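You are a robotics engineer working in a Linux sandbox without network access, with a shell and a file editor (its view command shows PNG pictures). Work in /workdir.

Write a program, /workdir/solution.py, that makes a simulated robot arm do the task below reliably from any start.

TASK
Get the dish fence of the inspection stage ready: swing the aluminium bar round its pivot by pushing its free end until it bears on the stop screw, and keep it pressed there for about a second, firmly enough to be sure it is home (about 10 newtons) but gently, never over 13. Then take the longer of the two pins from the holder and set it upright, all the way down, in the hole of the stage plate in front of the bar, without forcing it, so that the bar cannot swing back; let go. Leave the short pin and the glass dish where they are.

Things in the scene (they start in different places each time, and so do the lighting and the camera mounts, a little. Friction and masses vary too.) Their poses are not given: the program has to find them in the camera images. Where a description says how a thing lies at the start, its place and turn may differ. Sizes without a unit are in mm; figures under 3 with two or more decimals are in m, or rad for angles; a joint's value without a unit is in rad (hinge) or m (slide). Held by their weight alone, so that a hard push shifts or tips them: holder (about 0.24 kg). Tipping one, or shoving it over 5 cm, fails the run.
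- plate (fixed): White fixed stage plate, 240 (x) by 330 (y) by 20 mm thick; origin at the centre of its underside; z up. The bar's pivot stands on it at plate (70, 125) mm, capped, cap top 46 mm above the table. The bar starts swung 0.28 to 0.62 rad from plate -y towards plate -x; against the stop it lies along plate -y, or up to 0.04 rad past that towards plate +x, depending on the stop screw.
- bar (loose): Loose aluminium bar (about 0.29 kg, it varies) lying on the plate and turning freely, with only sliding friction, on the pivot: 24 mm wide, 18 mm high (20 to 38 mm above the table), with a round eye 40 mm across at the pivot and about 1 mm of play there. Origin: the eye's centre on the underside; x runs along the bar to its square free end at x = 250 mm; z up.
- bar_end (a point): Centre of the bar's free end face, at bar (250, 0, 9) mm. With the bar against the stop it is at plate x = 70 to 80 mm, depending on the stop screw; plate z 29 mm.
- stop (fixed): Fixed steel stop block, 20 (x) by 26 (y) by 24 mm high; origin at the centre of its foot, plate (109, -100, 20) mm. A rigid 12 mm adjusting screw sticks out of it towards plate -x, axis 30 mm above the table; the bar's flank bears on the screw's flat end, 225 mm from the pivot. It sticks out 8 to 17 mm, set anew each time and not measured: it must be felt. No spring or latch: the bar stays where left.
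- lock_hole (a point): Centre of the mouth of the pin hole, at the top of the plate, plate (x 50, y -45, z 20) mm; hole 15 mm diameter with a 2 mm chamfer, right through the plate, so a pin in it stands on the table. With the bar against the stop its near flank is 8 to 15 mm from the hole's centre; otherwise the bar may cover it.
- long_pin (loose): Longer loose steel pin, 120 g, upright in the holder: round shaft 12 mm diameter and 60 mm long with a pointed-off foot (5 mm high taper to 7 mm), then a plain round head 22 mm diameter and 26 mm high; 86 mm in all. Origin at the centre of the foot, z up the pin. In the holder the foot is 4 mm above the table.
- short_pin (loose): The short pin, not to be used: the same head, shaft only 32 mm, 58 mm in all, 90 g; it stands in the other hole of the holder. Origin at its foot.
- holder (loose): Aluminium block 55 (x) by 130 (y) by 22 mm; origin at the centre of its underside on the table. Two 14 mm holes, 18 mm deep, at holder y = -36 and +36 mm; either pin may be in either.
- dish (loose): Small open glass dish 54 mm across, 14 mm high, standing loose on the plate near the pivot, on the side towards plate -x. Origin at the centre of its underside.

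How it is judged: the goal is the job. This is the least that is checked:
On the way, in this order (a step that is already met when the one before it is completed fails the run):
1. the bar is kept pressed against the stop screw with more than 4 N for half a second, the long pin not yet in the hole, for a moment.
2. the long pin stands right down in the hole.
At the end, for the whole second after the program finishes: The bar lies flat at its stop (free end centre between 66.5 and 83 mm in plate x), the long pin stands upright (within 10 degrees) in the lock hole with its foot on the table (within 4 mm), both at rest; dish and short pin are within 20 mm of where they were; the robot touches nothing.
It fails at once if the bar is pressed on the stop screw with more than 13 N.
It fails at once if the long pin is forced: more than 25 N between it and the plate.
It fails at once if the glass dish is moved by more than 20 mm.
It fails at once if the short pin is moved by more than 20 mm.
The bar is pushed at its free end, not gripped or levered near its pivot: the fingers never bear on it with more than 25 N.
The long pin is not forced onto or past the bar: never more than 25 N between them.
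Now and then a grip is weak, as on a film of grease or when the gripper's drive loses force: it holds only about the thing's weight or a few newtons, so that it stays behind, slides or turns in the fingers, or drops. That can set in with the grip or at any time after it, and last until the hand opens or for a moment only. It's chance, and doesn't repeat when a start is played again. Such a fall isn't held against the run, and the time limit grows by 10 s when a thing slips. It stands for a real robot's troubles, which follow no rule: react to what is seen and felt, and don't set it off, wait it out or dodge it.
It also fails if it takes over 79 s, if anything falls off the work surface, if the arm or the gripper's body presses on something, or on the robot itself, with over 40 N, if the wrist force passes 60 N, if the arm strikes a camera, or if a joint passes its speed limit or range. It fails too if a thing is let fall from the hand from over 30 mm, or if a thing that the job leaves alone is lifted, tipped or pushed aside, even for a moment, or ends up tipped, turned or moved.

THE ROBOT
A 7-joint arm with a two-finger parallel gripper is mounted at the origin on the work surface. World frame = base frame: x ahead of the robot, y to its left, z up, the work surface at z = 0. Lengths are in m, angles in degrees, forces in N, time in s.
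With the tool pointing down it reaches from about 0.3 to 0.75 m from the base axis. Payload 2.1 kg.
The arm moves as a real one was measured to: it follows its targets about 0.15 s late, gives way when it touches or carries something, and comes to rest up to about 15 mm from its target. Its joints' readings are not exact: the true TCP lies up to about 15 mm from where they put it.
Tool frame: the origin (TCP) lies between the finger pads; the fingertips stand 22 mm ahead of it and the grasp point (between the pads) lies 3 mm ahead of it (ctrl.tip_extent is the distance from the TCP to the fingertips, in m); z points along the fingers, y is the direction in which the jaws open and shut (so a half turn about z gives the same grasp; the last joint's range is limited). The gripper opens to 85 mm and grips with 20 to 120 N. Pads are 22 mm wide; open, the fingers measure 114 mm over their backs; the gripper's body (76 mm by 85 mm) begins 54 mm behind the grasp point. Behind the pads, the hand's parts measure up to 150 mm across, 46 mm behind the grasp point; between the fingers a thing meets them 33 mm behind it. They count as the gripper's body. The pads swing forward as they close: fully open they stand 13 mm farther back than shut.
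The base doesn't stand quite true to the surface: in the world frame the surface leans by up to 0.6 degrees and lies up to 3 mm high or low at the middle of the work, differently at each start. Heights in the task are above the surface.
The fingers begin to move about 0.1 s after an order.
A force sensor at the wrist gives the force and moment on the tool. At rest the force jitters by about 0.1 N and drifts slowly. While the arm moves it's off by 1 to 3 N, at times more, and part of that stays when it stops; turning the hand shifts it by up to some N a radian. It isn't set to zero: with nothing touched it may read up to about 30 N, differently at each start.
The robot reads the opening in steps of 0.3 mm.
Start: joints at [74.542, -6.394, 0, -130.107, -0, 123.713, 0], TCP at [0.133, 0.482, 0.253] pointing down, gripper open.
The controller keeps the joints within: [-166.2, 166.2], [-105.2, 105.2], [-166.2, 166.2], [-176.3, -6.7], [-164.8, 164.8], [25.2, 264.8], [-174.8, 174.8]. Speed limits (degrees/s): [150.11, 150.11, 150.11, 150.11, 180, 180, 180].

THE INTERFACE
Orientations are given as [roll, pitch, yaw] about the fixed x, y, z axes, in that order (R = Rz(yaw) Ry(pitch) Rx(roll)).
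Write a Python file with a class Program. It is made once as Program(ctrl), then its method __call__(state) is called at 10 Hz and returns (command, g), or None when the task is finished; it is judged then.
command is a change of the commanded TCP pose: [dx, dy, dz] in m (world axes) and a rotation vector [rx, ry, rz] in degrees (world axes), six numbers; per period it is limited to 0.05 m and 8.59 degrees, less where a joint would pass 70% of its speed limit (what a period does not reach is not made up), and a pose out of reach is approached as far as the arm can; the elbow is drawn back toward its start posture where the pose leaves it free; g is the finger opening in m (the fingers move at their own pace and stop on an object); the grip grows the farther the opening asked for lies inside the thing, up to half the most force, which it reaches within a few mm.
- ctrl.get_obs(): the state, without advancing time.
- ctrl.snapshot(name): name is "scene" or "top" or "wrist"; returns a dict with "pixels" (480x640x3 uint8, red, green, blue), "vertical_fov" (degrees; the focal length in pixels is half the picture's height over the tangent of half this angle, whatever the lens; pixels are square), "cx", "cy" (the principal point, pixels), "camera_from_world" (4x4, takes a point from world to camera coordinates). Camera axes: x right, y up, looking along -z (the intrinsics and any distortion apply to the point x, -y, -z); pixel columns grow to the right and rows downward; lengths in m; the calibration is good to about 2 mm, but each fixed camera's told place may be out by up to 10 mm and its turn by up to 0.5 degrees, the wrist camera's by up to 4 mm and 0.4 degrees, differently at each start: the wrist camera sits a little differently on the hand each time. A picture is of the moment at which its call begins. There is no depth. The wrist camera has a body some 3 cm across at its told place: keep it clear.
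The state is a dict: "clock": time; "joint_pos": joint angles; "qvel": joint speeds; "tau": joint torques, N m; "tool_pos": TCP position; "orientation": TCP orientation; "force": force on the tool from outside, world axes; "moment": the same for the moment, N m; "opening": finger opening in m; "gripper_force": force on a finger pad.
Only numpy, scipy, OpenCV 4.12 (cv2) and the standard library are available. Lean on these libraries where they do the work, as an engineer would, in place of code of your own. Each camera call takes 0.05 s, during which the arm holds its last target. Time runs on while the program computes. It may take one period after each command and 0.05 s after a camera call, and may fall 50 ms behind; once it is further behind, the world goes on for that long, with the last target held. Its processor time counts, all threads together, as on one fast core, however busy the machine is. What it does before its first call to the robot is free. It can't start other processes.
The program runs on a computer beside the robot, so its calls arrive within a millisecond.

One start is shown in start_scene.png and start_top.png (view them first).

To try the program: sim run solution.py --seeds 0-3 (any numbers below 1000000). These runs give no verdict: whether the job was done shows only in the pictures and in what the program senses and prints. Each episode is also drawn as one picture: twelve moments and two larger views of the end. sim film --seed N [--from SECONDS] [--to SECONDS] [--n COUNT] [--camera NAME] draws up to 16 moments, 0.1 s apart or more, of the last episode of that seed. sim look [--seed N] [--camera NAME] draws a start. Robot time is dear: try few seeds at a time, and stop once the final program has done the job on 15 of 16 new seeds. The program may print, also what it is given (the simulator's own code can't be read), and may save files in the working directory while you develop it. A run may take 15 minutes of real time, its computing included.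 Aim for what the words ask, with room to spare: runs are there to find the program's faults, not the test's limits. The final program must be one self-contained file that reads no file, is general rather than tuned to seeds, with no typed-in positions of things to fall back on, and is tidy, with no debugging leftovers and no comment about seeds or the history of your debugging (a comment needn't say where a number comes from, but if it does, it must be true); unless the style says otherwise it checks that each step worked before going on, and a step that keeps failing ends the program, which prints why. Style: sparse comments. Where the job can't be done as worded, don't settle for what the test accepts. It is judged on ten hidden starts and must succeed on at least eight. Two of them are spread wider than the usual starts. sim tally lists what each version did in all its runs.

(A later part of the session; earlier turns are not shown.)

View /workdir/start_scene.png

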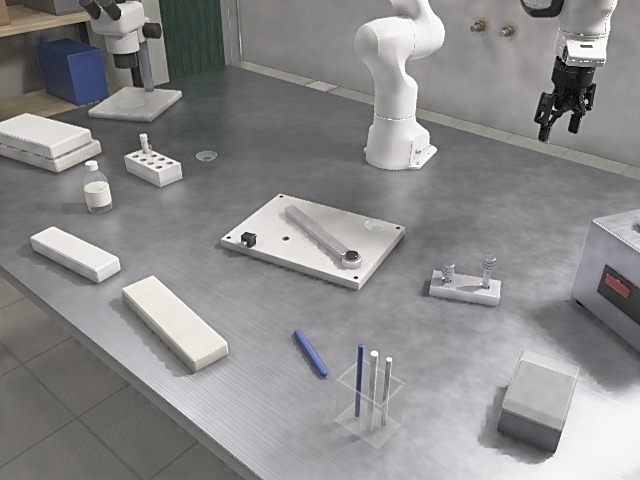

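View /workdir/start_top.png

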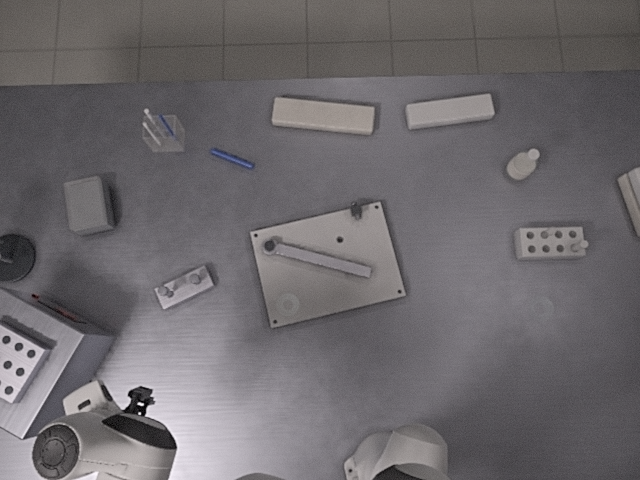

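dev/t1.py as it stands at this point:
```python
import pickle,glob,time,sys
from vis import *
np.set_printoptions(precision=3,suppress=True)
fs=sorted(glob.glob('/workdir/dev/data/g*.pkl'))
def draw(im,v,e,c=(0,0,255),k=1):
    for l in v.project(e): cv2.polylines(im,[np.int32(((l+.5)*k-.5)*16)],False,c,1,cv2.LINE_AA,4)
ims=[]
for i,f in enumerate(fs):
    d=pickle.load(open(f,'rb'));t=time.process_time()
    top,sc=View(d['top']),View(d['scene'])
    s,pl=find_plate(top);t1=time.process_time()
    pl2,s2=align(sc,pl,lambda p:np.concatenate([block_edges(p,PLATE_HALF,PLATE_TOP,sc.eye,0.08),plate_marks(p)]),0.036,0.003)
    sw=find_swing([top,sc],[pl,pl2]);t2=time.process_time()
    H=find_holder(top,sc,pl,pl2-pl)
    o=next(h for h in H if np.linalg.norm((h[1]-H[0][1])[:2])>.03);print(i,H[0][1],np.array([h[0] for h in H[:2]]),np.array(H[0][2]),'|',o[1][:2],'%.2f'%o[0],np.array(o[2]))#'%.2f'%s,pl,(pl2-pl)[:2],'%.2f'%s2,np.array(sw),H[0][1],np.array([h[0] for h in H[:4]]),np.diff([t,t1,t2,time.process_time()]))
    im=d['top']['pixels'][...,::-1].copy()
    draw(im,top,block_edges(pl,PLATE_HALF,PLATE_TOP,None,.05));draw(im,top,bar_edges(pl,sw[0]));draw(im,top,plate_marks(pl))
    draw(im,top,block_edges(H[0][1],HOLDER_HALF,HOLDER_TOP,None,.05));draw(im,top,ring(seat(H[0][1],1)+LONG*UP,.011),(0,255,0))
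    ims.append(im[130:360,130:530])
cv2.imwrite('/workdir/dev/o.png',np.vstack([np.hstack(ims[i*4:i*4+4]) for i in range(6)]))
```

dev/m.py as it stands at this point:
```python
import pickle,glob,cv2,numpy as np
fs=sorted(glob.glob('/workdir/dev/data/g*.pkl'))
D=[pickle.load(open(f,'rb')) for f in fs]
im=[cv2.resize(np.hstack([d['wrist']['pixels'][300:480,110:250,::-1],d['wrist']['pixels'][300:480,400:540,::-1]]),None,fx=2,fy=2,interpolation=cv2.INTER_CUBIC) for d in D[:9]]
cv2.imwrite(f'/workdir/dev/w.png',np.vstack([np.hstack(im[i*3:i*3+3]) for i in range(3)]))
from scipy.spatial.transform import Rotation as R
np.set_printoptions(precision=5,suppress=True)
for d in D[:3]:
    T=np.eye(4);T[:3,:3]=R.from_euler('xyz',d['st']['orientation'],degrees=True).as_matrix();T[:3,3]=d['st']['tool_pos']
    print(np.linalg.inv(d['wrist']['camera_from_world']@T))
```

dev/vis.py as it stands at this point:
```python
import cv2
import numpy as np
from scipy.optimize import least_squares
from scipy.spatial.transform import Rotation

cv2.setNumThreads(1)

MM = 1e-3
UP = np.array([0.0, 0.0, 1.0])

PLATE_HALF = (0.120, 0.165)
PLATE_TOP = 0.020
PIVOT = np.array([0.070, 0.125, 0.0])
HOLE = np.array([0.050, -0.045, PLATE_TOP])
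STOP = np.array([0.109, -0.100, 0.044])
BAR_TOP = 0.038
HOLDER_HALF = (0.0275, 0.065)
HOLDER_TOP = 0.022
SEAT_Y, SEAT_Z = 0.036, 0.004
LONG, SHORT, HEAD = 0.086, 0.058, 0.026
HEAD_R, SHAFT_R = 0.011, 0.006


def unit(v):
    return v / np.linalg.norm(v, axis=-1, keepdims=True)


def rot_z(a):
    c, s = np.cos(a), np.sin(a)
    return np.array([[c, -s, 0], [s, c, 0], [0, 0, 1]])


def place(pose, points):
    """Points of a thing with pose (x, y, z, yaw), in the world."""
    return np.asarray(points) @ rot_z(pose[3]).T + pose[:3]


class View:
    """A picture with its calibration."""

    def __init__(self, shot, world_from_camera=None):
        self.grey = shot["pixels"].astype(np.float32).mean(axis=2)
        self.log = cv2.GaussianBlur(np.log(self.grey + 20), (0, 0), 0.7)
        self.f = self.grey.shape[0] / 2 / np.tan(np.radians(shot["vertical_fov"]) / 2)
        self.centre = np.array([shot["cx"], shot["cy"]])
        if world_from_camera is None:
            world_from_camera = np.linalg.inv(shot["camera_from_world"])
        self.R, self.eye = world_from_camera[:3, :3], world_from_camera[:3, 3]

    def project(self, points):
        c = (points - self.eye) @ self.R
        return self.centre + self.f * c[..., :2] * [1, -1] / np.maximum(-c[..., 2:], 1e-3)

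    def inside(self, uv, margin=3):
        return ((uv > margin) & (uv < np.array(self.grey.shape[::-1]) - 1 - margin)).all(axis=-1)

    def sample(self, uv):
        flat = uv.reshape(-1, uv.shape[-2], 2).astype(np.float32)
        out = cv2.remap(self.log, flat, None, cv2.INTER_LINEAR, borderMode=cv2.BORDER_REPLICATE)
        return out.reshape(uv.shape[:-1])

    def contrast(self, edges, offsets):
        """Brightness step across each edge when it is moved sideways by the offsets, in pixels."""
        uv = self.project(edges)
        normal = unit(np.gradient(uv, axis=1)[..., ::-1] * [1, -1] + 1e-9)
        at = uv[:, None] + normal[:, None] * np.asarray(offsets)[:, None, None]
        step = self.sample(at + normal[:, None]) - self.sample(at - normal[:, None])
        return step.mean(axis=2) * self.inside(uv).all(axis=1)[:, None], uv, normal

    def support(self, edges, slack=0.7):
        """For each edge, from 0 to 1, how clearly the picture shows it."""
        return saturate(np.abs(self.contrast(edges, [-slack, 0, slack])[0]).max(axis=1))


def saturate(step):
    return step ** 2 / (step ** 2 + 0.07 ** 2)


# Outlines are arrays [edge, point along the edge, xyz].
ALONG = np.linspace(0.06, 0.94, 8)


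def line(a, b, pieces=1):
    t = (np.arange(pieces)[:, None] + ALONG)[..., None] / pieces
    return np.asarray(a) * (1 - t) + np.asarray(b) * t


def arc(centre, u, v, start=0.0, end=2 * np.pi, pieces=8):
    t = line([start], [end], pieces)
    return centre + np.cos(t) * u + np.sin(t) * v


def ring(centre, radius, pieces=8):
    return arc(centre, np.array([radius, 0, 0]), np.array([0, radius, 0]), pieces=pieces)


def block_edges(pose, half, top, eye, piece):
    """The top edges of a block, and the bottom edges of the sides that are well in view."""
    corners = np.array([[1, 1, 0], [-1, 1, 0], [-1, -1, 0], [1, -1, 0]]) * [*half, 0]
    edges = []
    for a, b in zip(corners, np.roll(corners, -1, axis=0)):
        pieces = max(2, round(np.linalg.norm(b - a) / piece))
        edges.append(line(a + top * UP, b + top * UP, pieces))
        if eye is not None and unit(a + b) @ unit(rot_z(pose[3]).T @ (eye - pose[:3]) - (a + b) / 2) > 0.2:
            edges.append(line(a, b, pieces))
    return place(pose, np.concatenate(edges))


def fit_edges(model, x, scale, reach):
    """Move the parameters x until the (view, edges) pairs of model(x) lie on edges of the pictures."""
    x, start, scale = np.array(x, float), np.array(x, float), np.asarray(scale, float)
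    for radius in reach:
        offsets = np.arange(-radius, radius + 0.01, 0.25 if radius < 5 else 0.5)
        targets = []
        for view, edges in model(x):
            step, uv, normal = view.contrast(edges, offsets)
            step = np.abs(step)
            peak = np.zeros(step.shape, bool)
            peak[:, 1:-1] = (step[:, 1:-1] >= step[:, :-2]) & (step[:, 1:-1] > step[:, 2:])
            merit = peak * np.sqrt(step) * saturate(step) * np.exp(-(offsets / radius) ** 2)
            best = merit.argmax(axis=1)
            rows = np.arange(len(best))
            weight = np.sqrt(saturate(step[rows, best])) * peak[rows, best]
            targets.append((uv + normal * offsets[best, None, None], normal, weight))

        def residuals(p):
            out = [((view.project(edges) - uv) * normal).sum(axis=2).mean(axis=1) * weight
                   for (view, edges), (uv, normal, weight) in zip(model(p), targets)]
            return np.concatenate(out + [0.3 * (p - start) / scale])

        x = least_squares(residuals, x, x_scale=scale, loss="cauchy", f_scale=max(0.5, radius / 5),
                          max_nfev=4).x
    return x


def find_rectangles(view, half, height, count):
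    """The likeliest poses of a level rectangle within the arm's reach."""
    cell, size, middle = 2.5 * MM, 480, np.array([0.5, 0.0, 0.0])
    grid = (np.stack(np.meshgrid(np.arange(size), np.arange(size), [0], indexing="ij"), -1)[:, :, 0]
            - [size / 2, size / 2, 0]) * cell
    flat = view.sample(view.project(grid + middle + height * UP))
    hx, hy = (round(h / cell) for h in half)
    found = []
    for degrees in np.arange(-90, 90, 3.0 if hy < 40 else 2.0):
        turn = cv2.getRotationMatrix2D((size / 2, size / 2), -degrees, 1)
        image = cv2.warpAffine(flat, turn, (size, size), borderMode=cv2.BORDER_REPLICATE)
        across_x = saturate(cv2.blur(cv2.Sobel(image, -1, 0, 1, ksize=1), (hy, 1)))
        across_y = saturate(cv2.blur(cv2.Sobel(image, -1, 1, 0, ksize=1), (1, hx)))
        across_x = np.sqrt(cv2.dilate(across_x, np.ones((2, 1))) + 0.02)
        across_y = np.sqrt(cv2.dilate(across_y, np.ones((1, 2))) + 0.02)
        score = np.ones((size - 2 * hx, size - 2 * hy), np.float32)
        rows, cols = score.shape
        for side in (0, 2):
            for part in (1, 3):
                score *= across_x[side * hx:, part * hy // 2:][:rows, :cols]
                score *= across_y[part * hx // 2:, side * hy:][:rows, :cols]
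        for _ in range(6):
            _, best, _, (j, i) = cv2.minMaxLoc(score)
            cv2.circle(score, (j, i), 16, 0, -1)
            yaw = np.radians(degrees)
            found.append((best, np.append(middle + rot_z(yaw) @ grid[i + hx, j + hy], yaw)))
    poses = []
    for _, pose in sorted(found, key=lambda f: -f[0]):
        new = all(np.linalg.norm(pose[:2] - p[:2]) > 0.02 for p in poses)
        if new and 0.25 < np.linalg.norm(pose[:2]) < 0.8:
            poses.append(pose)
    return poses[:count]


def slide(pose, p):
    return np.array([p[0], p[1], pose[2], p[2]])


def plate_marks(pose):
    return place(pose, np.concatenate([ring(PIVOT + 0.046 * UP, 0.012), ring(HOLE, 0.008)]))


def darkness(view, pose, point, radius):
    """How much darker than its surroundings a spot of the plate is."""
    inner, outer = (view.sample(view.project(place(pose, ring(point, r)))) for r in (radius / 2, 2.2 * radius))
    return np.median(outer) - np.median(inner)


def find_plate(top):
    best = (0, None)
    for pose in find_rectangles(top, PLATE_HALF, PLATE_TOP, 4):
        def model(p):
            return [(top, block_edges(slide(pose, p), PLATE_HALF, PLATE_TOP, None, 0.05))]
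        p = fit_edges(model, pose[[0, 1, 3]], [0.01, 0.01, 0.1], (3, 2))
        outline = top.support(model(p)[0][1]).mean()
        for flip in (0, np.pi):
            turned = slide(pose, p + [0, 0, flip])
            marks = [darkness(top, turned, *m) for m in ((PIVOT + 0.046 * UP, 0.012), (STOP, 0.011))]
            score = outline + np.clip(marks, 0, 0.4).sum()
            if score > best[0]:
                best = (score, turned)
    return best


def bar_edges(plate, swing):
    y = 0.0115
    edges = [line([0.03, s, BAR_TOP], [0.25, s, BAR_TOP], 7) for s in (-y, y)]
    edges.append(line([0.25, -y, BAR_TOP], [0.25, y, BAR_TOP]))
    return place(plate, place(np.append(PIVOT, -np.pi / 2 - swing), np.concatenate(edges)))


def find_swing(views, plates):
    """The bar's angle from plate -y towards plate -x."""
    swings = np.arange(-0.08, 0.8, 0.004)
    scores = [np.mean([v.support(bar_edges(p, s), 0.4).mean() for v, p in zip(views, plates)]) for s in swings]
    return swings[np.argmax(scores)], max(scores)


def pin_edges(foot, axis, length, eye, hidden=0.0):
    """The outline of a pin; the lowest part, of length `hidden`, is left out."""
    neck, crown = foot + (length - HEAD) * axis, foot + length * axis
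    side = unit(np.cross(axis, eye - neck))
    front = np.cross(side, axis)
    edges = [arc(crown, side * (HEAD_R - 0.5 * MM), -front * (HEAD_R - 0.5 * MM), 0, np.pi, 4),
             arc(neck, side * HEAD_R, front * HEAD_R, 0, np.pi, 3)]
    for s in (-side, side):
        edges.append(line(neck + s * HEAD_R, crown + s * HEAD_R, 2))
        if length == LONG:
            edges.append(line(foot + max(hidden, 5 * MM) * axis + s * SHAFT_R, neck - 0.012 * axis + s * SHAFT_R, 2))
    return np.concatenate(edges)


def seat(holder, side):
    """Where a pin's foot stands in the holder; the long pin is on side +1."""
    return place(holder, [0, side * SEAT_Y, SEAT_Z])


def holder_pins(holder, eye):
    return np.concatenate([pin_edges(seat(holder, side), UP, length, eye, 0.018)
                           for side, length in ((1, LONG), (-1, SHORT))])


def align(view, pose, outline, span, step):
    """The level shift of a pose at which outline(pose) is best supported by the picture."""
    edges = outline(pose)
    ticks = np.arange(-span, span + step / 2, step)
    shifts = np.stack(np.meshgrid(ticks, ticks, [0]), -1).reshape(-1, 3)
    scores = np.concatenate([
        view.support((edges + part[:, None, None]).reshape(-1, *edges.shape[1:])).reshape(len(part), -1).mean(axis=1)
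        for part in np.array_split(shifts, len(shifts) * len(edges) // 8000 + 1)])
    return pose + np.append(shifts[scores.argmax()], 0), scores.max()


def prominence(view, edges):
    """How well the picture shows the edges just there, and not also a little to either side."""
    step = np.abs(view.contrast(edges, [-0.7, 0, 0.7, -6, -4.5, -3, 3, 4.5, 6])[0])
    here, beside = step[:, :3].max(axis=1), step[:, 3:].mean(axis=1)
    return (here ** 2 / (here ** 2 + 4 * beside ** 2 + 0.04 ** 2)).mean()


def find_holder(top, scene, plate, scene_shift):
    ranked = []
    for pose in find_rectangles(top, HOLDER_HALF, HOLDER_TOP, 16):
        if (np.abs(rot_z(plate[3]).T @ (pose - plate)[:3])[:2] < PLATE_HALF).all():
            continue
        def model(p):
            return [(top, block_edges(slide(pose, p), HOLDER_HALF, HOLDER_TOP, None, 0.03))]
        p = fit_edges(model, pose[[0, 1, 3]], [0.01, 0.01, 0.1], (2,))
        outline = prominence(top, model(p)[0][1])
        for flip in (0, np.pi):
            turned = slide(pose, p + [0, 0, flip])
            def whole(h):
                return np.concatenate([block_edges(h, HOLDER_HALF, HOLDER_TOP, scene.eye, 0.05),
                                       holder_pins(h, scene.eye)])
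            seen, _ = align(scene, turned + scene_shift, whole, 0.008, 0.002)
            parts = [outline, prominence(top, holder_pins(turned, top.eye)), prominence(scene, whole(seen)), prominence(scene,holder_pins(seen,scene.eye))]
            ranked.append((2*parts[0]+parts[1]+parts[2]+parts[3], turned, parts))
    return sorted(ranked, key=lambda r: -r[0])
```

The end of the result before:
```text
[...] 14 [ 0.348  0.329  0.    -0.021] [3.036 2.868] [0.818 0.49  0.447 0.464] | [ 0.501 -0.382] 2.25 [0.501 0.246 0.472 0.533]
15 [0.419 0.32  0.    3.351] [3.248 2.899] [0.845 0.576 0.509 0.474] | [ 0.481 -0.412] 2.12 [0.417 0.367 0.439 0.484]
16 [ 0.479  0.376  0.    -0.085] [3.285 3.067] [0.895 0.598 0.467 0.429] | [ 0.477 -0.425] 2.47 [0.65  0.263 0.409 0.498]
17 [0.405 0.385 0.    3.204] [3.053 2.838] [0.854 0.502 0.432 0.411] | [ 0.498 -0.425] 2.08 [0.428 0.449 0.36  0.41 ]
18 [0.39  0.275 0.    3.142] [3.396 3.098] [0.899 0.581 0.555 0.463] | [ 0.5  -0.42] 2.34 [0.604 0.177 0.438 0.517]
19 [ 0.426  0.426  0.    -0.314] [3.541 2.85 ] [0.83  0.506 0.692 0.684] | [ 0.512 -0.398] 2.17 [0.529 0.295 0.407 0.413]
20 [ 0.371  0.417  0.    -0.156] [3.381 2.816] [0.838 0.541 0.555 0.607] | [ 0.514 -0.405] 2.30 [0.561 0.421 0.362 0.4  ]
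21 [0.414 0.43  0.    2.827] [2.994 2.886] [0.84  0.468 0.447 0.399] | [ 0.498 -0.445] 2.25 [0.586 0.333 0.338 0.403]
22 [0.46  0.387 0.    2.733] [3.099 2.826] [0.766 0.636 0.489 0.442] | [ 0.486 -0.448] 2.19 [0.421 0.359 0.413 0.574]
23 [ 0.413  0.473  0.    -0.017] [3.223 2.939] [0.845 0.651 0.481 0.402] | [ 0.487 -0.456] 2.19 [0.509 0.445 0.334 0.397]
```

```bash
cd /workdir/dev; cat > exp1_body.py <<'E'
import pickle,time
def down(yaw): return Rotation.from_euler('xyz',[np.pi,0,yaw])
class Program:
    def __init__(s,ctrl):
        s.c=ctrl; s.gen=s.run(); s.log=[]; s.shots={}; s.g=0.085; s.tag=''
    def __call__(s,st):
        s.st=st
        if not s.log:
            s.p=st['tool_pos'].copy(); s.r=Rotation.from_euler('xyz',st['orientation'],degrees=True)
            s.sp,s.sr=s.p.copy(),s.r
        try: next(s.gen)
        except StopIteration:
            pickle.dump(dict(log=s.log,shots=s.shots,info=s.info),open(f'/workdir/dev/data/e{time.time():.1f}.pkl','wb')); return None
        cmd=np.r_[s.p-s.sp,(s.r*s.sr.inv()).as_rotvec(degrees=True)]; s.sp,s.sr=s.p.copy(),s.r
        s.log.append(dict(st,cmd=s.p.copy(),cr=s.r.as_euler('xyz',degrees=True),tag=s.tag))
        return cmd,s.g
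    def move(s,p,r,T):
        p0,r0=s.p.copy(),s.r; n=int(T*10); rv=(r*r0.inv()).as_rotvec()
        for i in range(1,n+1):
            t=i/n; t=t*t*(3-2*t); s.p=p0+(p-p0)*t; s.r=Rotation.from_rotvec(rv*t)*r0; yield
    def wait(s,n):
        for _ in range(n): yield
    def snap(s,name):
        s.shots[name]=(s.c.get_obs(),s.c.snapshot('wrist'))
    def run(s):
        top,sc=View(s.c.snapshot('top')),View(s.c.snapshot('scene'))
        _,pl=find_plate(top)
        pl2,s2=align(sc,pl,lambda p:np.concatenate([block_edges(p,PLATE_HALF,PLATE_TOP,sc.eye,0.08),plate_marks(p)]),0.036,0.003)
        sw=find_swing([top,sc],[pl,pl2])[0]
        H=find_holder(top,sc,pl,pl2-pl)[0][1]
        s.info=dict(pl=pl,sw=sw,H=H)
        yield
        hy=(H[3]+np.pi/2)%np.pi-np.pi/2
        yield from s.move(seat(H,1)*[1,1,0]+[0,0,.17],down(hy),2); yield from s.wait(8); s.snap('h1')
        yield from s.move(seat(H,1)*[1,1,0]+[0,0,.125],down(hy),1); yield from s.wait(8); s.snap('h2')
        yield from s.move(place(pl,[0.0,-0.04,.2]),down(pl[3]),2.5); yield from s.wait(8); s.snap('p1')
        yield from s.move(place(pl,[0.0,-0.06,.12]),down(pl[3]),1); yield from s.wait(8); s.snap('p2')
        if EXTRA:
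          s.g=0; yield from s.wait(10); s.snap('p3')
          for d in ([1,0,0],[-1,0,0],[0,1,0],[0,0,-1]):
            for i in range(20):
                s.p=s.p+np.array(d)*.0008; yield
            yield from s.wait(6)
E
(cat vis.py; echo EXTRA=1; cat exp1_body.py) > exp.py; cd ..; sim run dev/exp.py --seeds 0-1;(cat dev/vis.py; echo EXTRA=0; cat dev/exp1_body.py) > dev/exp.py;  sim run dev/exp.py --seeds 5-8
cat > dev/plot.py <<'E'
import pickle,glob,sys,numpy as np,cv2
def plot(series,t,fn,tags=None):
    H=190;W=1500;im=np.full((H*len(series),W,3),255,np.uint8)
    for k,(name,Y) in enumerate(series):
        Y=np.atleast_2d(np.array(Y).T).T.reshape(len(t),-1);lo,hi=Y.min(),Y.max()+1e-9
        X=60+(t-t[0])/(t[-1]-t[0])*(W-70);f=lambda y:k*H+H-10-(y-lo)/(hi-lo)*(H-25)
        for v in np.linspace(lo,hi,5): cv2.line(im,(60,int(f(v))),(W,int(f(v))),(225,)*3);cv2.putText(im,'%.1f'%v,(2,int(f(v))),0,.4,(0,0,0))
        for s in range(int(t[0])+1,int(t[-1])+1):
            x=int(np.interp(s,t,X));cv2.line(im,(x,k*H),(x,k*H+H),(235,)*3);cv2.putText(im,str(s),(x,k*H+H-1),0,.3,(0,0,0))
        for j in range(Y.shape[1]): cv2.polylines(im,[np.int32(np.c_[X,f(Y[:,j])]*16)],False,[(0,0,220),(0,160,0),(220,0,0),(0,0,0),(200,0,200),(200,200,0),(0,200,200)][j],1,cv2.LINE_AA,4)
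        cv2.putText(im,name,(70,k*H+12),0,.5,(0,0,0))
    cv2.imwrite(fn,im)
def show(f,a=0,b=999):
    L=[l for l in pickle.load(open(f,'rb'))['log'] if a<=l['clock']<=b];g=lambda k:np.array([l[k] for l in L]);t=g('clock')
    plot([('pos',(g('tool_pos')-g('tool_pos')[-1])*1e3),('pos-cmd',np.clip((g('tool_pos')-g('cmd'))*1e3,-20,20)),('ori-cmd',np.clip((g('orientation')-g('cr')+180)%360-180,-3,3)),('F',g('force')-g('force')[0]),('M*100',100*(g('moment')-g('moment')[0])),('grip',np.c_[g('opening')*1e3,g('gripper_force')])],t,'/workdir/dev/o.png')
if __name__=='__main__':
    show(sorted(glob.glob('/workdir/dev/data/e*.pkl'))[int(sys.argv[1])],*map(float,sys.argv[2:]))
E
python3 dev/plot.py 0; python3 - <<'E'
import pickle,glob,cv2,numpy as np
D=[pickle.load(open(f,'rb')) for f in sorted(glob.glob('/workdir/dev/data/e*.pkl'))]
cv2.imwrite('/workdir/dev/w.png',np.vstack([np.hstack([d['shots'][k][1]['pixels'][...,::-1] for k in('h1','h2','p1')]) for d in D[::2]]))
E
```

View /workdir/dev/o.png

View /workdir/dev/w.png

```text
seed 0: ran (23.64 s, 0.79 s of it while the program computed)
  peaks (forces smoothed over 0.04 s; joint_speed as a share of its limit): {'wrist_N': 1.12, 'joint_speed': 0.23}
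seed 1: ran (23.68 s, 0.83 s of it while the program computed)
  peaks (forces smoothed over 0.04 s; joint_speed as a share of its limit): {'wrist_N': 1.18, 'joint_speed': 0.26}
seed 0 drawn, picture: /workdir/pics/film_26_0.png
seed 1 drawn, picture: /workdir/pics/film_26_1.png
2 run
seed 5: ran (12.32 s, 0.92 s of it while the program computed)
  peaks (forces smoothed over 0.04 s; joint_speed as a share of its limit): {'wrist_N': 0.91, 'joint_speed': 0.17}
seed 6: ran (12.42 s, 1.02 s of it while the program computed)
  peaks (forces smoothed over 0.04 s; joint_speed as a share of its limit): {'wrist_N': 1.09, 'joint_speed': 0.13}
seed 7: ran (12.34 s, 0.94 s of it while the program computed)
  peaks (forces smoothed over 0.04 s; joint_speed as a share of its limit): {'wrist_N': 1.14, 'joint_speed': 0.26}
seed 8: ran (12.42 s, 1.02 s of it while the program computed)
  peaks (forces smoothed over 0.04 s; joint_speed as a share of its limit): {'wrist_N': 1.22, 'joint_speed': 0.17}
seed 5 drawn, picture: /workdir/pics/film_30_5.png
seed 6 drawn, picture: /workdir/pics/film_30_6.png
seed 7 drawn, picture: /workdir/pics/film_30_7.png
seed 8 drawn, picture: /workdir/pics/film_30_8.png
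4 run
```

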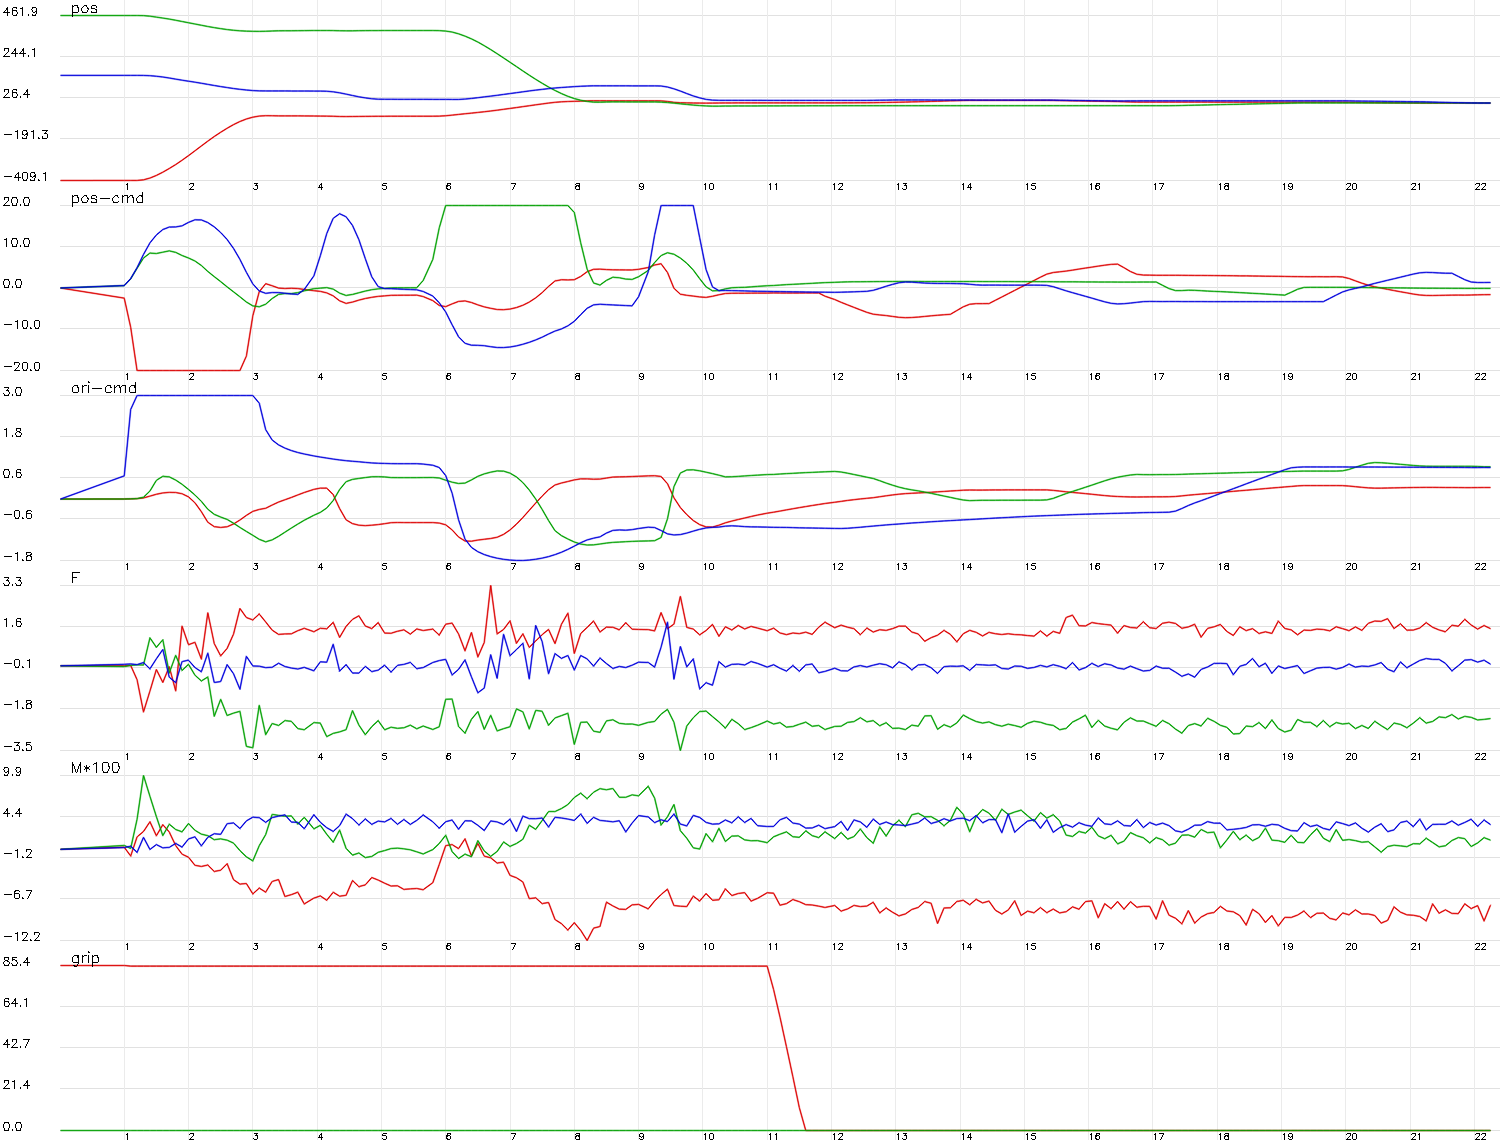

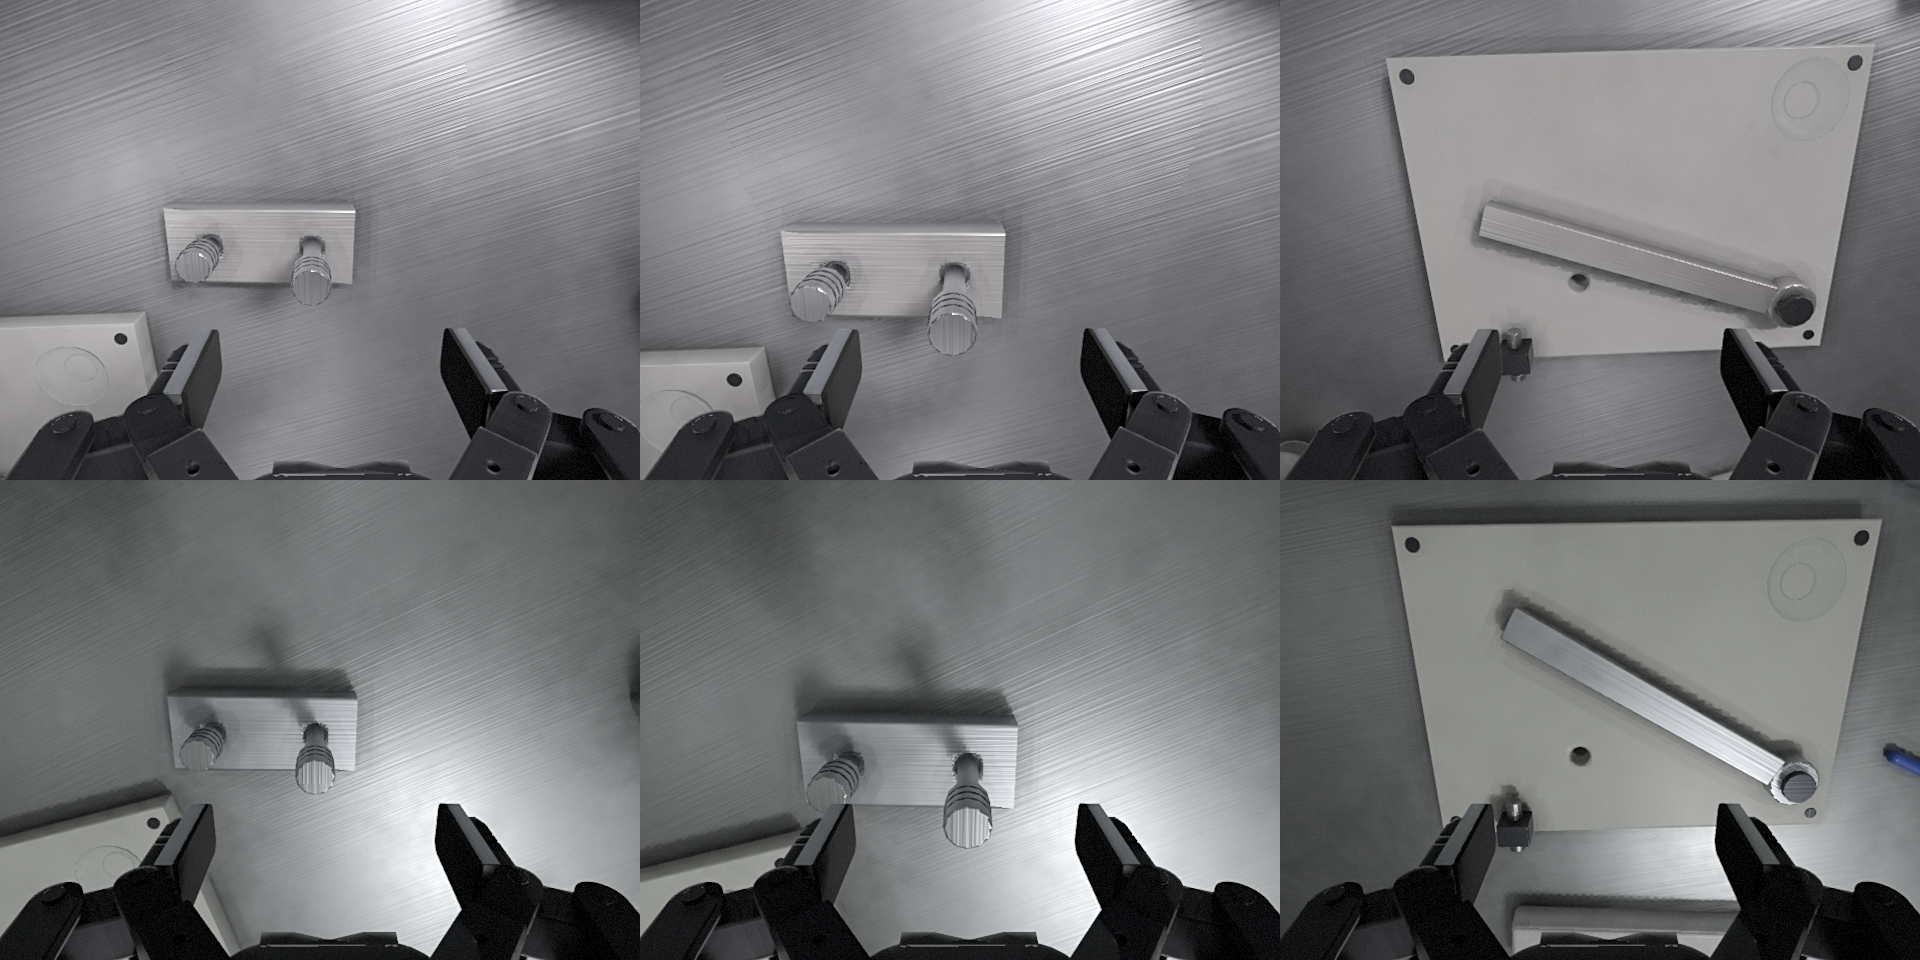

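```bash
cd /workdir/dev; ls data/e*; cat > t2.py <<'E'
import pickle,glob
from vis import *
np.set_printoptions(precision=2,suppress=True,linewidth=150)
def draw(im,v,e,c=(0,0,255),k=1):
    for l in v.project(e): cv2.polylines(im,[np.int32(((l+.5)*k-.5)*16)],False,c,1,cv2.LINE_AA,4)
def TT(st):
    T=np.eye(4);T[:3,:3]=Rotation.from_euler('xyz',st['orientation'],degrees=True).as_matrix();T[:3,3]=st['tool_pos'];return T
def pads(q):
    w,tip,y,t,L=q
    e=[]
    for s in(-1,1):
        e+=[line([-w+.003,s*y,tip],[w-.003,s*y,tip],2),line([w,s*y,tip-.003],[w,s*y,tip-.027],2),
            line([-w,s*(y+.001),tip],[-w,s*(y+t-.001),tip]),line([-w,s*(y+t),tip-.002],[-w,s*(y+t),tip-L+.002],2),line([-w,s*(y+.002),tip-L],[-w,s*(y+t-.001),tip-L])]
    return np.concatenate(e)
q=np.array([.011,.009,.0427,.0075,.0375])
S=[(d['st'],d['wrist']) for d in (pickle.load(open(f,'rb')) for f in sorted(glob.glob('data/g*.pkl')))]
V=[View(w,np.linalg.inv(w['camera_from_world']@TT(st))) for st,w in S]
ims=[];P=[]
for v,(st,w) in zip(V,S):
    e=pads(q)
    p,sc=align(v,np.zeros(4),lambda p:e+p[:3],.005,.0007)
    p=fit_edges(lambda p:[(v,e+p)],p[:3],[.004]*3,(4,2,1.5));P.append(p)
    p2=fit_edges(lambda p:[(v,pads(p[3:]*[0,0,0,1,1]+q*[1,1,1,0,0])+p[:3])],np.r_[p,q],[.004]*3+[.002]*5,(3,2,1.5))
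    print(p*1e3,p2*1e3,'%.2f'%v.support(e+p).mean())
    im=cv2.resize(w['pixels'][...,::-1],None,fx=4,fy=4,interpolation=cv2.INTER_CUBIC);draw(im,v,e+p,k=4);ims.append(np.hstack([im[1240:1800,560:920],im[1240:1800,1680:2040]]))
print(np.mean(P,0)*1e3,np.std(P,0)*1e3)
cv2.imwrite('o.png',np.vstack([np.hstack(ims[i*2:i*2+2]) for i in range(2)]))
E
python3 t2.py
```

View /workdir/dev/o.png

```text
data/e1799219614.9.pkl
data/e1799219644.9.pkl
data/e1799219645.4.pkl
data/e1799219646.3.pkl
[ 1.85  2.55 -0.7 ] [ 1.93  2.47 -0.17 11.    9.   42.7   7.62 38.04] 0.77
[ 2.81 -1.01 -2.63] [ 3.58 -1.   -2.76 11.    9.   42.7   8.03 37.01] 0.85
[ 0.14  0.38 -2.95] [-0.73  0.32 -3.05 11.    9.   42.7   6.76 38.41] 0.85
[ 4.04 -0.14 -0.98] [ 4.52 -0.19 -0.85 11.    9.   42.7   7.86 36.67] 0.95
[-2.26 -0.74  0.36] [-2.89 -0.83  0.63 11.    9.   42.7   7.31 38.5 ] 0.81
[0.14 0.3  1.67] [-1.14  0.34  1.88 11.    9.   42.7   6.69 37.1 ] 0.89
[ 4.35  1.04 -0.04] [ 4.94  1.55  0.85 11.    9.   42.7   7.27 37.83] 0.65
[ 0.43  1.76 -1.28] [ 0.43  1.76 -1.28 11.    9.   42.7   7.5  37.5 ] 0.73
[ 1.22  1.45 -1.92] [ 0.74  1.67 -2.36 11.    9.   42.7   6.86 37.62] 0.84
[ 1.13 -1.18 -0.28] [-0.49 -1.29 -2.15 11.    9.   42.7   6.4  37.52] 0.76
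[ 3.01 -0.92 -0.25] [ 2.42 -0.64 -0.61 11.    9.   42.7   6.47 37.78] 0.84
[3.45 2.75 0.01] [ 4.13  2.83  0.33 11.    9.   42.7   7.97 37.02] 0.93
[3.6  3.06 1.32] [ 3.01  3.1   1.42 11.    9.   42.7   7.13 38.32] 0.67
[-0.68 -1.61 -3.1 ] [-0.65 -1.58 -3.03 11.    9.   42.7   7.52 37.6 ] 0.78
[3.67 1.59 0.49] [ 4.45  1.18  1.94 11.    9.   42.7   7.66 37.66] 0.62
[ 2.02 -0.23 -1.2 ] [ 1.53 -0.38 -1.87 11.    9.   42.7   7.08 37.42] 0.76
[ 2.42 -1.81  0.95] [ 3.25 -1.87  3.95 11.    9.   42.7   8.05 39.45] 0.71
[ 2.28  1.54 -2.32] [ 2.81  1.74 -1.25 11.    9.   42.7   8.04 38.04] 0.76
[ 0.94  2.39 -1.22] [ 0.43  2.57 -1.31 11.    9.   42.7   6.54 37.59] 0.77
[ 2.49 -0.66 -0.28] [ 1.35 -0.19 -4.12 11.    9.   42.7   6.31 37.37] 0.65
[ 0.26 -0.29 -1.54] [-1.    0.24 -2.83 11.    9.   42.7   6.36 37.85] 0.83
[-0.92  0.63 -1.12] [-1.58  0.2  -2.5  11.    9.   42.7   6.51 37.02] 0.76
[ 2.6  -0.24 -0.03] [ 3.09 -0.24 -0.08 11.    9.   42.7   7.88 36.75] 0.90
[5.71 2.53 0.76] [ 6.31  2.53  1.72 11.    9.   42.7   7.85 37.74] 0.66
[ 1.86  0.55 -0.68] [1.85 1.45 1.28]
```

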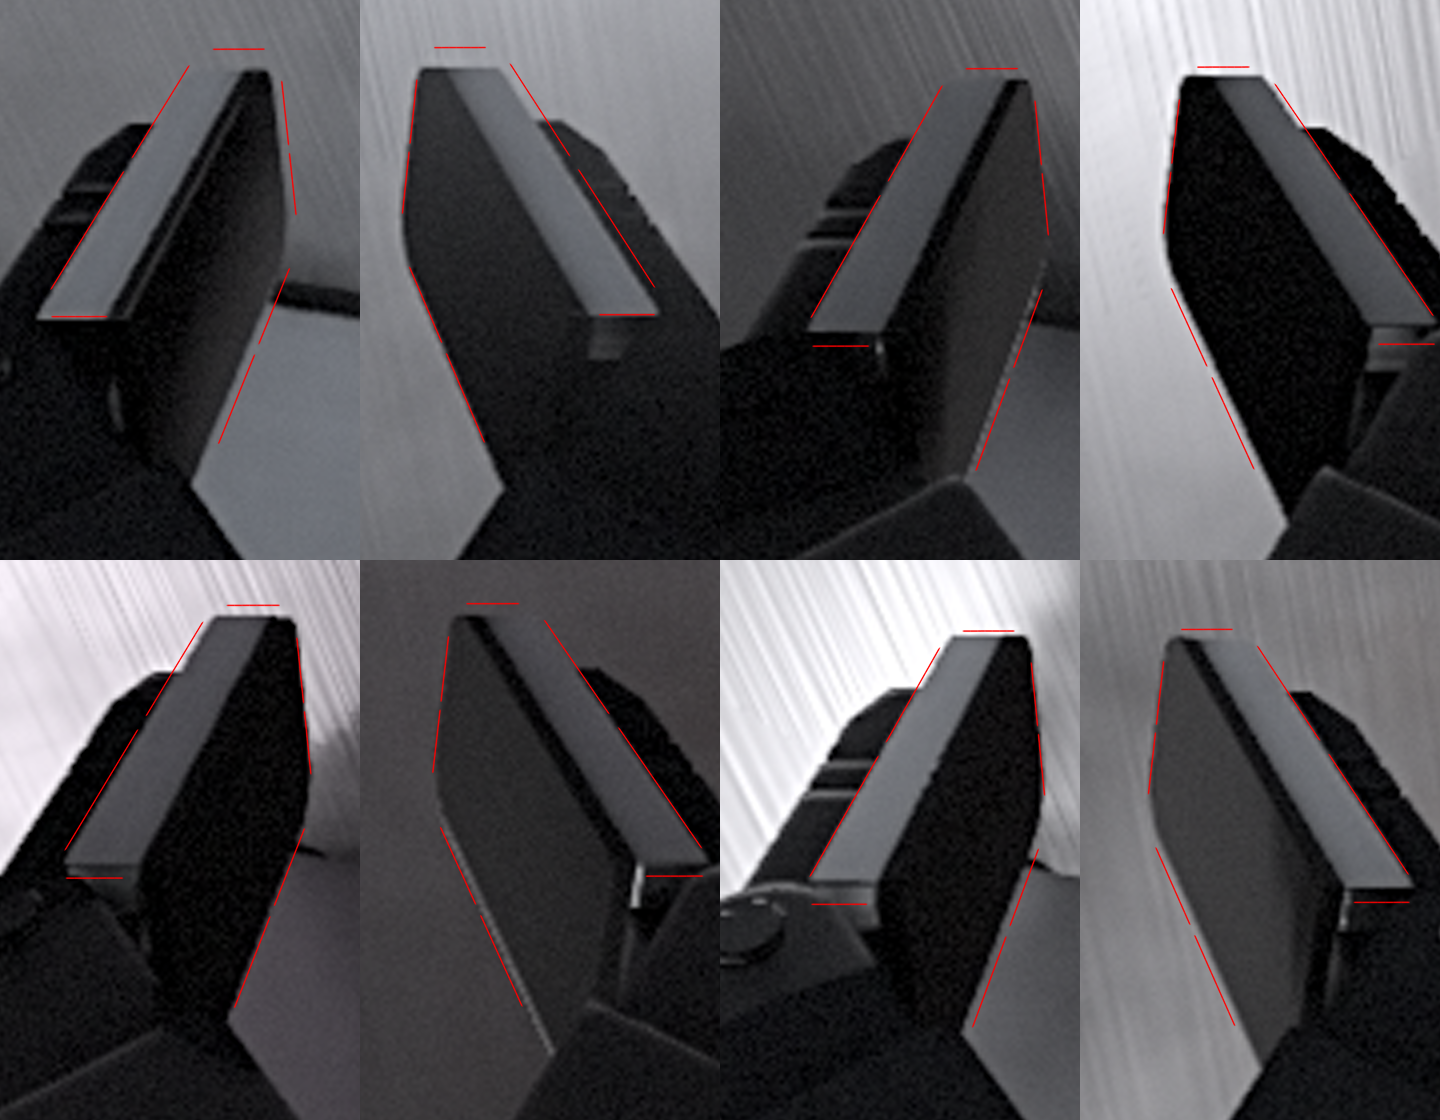

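```bash
cd /workdir/dev; python3 - <<'E'
s=open('vis.py').read()
s=s.replace('''        self.grey = shot["pixels"].astype(np.float32).mean(axis=2)
        self.log = cv2.GaussianBlur(np.log(self.grey + 20), (0, 0), 0.7)
''','''        grey = cv2.cvtColor(shot["pixels"].astype(np.float32), cv2.COLOR_RGB2GRAY)
        self.grey = cv2.GaussianBlur(grey + 20, (0, 0), 0.7)
''').replace("cv2.remap(self.log","cv2.remap(self.grey")
s=s.replace('''        step = self.sample(at + normal[:, None]) - self.sample(at - normal[:, None])
        return step.mean(axis=2) * self.inside(uv).all(axis=1)[:, None], uv, normal
''','''        left, right = (self.sample(at + s * normal[:, None]).mean(axis=2) for s in (1, -1))
        step = 2 * (left - right) / (left + right).mean(axis=1, keepdims=True)
        return step * self.inside(uv).all(axis=1)[:, None], uv, normal
''')
s=s.replace("flat = view.sample(view.project(grid + middle + height * UP))","flat = np.log(view.sample(view.project(grid + middle + height * UP)))")
s=s.replace("return np.median(outer) - np.median(inner)","return np.log(np.median(outer) / np.median(inner))")
open('vis.py','w').write(s)
s=open('t2.py').read()
s=s[:s.index('def pads')]+'''
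def pads(q):
    wn,wf,tip,y,t,L=q
    e=[]
    for s in(-1,1):
        e+=[line([wn+.003,s*y,tip],[wf-.003,s*y,tip],2),line([wf,s*y,tip-.003],[wf,s*y,tip-.027],2),
            line([wn,s*(y+.001),tip],[wn,s*(y+t-.001),tip]),line([wn,s*(y+t),tip-.002],[wn,s*(y+t),tip-L+.002],2),line([wn,s*(y+.002),tip-L],[wn,s*(y+t-.001),tip-L])]
    return np.concatenate(e)
q=np.array([-.0105,.011,.008,.0427,.007,.0365])
S=[(d['st'],d['wrist']) for d in (pickle.load(open(f,'rb')) for f in sorted(glob.glob('data/g*.pkl')))]
S+=[d['shots'][k] for d in (pickle.load(open(f,'rb')) for f in sorted(glob.glob('data/e*.pkl'))) for k in ('h1','p1','p2')]
V=[View(w,np.linalg.inv(w['camera_from_world']@TT(st))) for st,w in S]
def one(v,e):
    c=[align(v,np.array([0,0,z,0]),lambda p:e+p[:3],.006,.0006) for z in(-.003,0,.003)]
    return fit_edges(lambda p:[(v,e+p)],max(c,key=lambda c:c[1])[0][:3],[.004]*3,(3,2,1.5))
for it in range(4):
    P=np.array([one(v,pads(q)) for v in V]);m=P[:24].mean(0)
    x=fit_edges(lambda x:[(v,pads(x[:6]*[1,1,0,0,1,1]+q*[0,0,1,1,0,0])+x[6+3*i:9+3*i]) for i,v in enumerate(V[:24])],np.r_[q,P[:24].ravel()],[.004]*78,(3,2))
    q=x[:6];m=x[6:].reshape(-1,3).mean(0);q[:2]+=m[0];q[2]+=m[2]
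    print(q*1e3,m*1e3,P.std(0)*1e3)
ims=[]
for v,(st,w) in zip(V,S):
    e=pads(q);p=one(v,e)
    print(p*1e3,'%.2f'%v.support(e+p).mean(),st['opening'])
    im=cv2.resize(w['pixels'][...,::-1],None,fx=4,fy=4,interpolation=cv2.INTER_CUBIC);draw(im,v,e+p,k=4);ims.append(np.hstack([im[1240:1800,560:920],im[1240:1800,1680:2040]]))
cv2.imwrite('o.png',np.vstack([np.hstack(ims[i*2:i*2+2]) for i in range(2)]))
'''
open('t2.py','w').write(s)
E
python3 t2.py
```

View /workdir/dev/o.png

```text
[-9.22 11.03  7.35 42.7   7.64 35.99] [ 0.36  0.48 -0.65] [1.67 1.37 1.48]
[-8.45 10.81  6.97 42.7   8.21 34.61] [-0.    0.5  -0.38] [1.67 1.36 1.74]
[-8.66 10.93  7.01 42.7   8.04 34.77] [0.01 0.5  0.04] [1.69 1.37 1.62]
[-8.67 10.93  7.02 42.7   8.03 34.77] [0.   0.49 0.02] [1.67 1.36 1.59]
[0.98 3.   0.22] 0.96 0.085428
[ 1.48 -0.97 -0.5 ] 0.95 0.085428
[-1.03  0.18 -0.67] 0.97 0.085428
[ 2.58 -0.12  1.02] 0.92 0.085428
[-3.34 -0.5   2.54] 0.94 0.085428
[-1.25  0.25  3.99] 0.97 0.085428
[-0.59 -0.92 -2.07] 0.98 0.085428
[-0.65  1.41 -0.14] 0.94 0.085428
[ 0.52  1.81 -0.46] 0.98 0.085428
[-0.39 -1.36  0.15] 0.93 0.085428
[ 2.64 -0.69  1.52] 0.98 0.085428
[1.88 2.84 2.51] 0.96 0.085428
[-1.81  0.69 -1.5 ] 0.96 0.085428
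[-0.38 -1.65 -0.8 ] 0.92 0.085428
[-1.29  3.96 -1.56] 0.96 0.085428
[ 1.29 -0.6   0.12] 0.96 0.085428
[-2.89  1.04 -1.32] 0.97 0.085428
[ 1.64  1.06 -1.37] 0.95 0.085428
[0.52 2.59 0.76] 0.92 0.085428
[ 1.6  -0.19 -1.88] 0.98 0.085428
[-0.69  0.13 -0.6 ] 0.97 0.085428
[-1.93  0.22 -0.05] 0.96 0.085428
[ 0.99 -0.21  2.07] 0.95 0.085428
[ 0.22 -0.   -2.5 ] 0.97 0.085428
[ 1.89 -0.97  0.15] 0.94 0.085089
[ 1.8  -0.97  0.26] 0.88 0.085089
[ 1.78 -0.98  0.14] 0.95 0.085089
[-3.01 -0.56  3.41] 0.97 0.085089
[-3.07 -0.56  3.3 ] 0.96 0.085089
[-3.05 -0.55  3.27] 0.97 0.085089
[-0.33  1.38  0.55] 0.97 0.085089
[-0.36  1.4   0.41] 0.90 0.085089
[-0.32  1.4   0.47] 0.93 0.085089
[0.85 1.81 0.82] 0.97 0.085089
[0.81 1.82 0.86] 0.95 0.085089
[0.79 1.84 0.69] 0.97 0.085089
```

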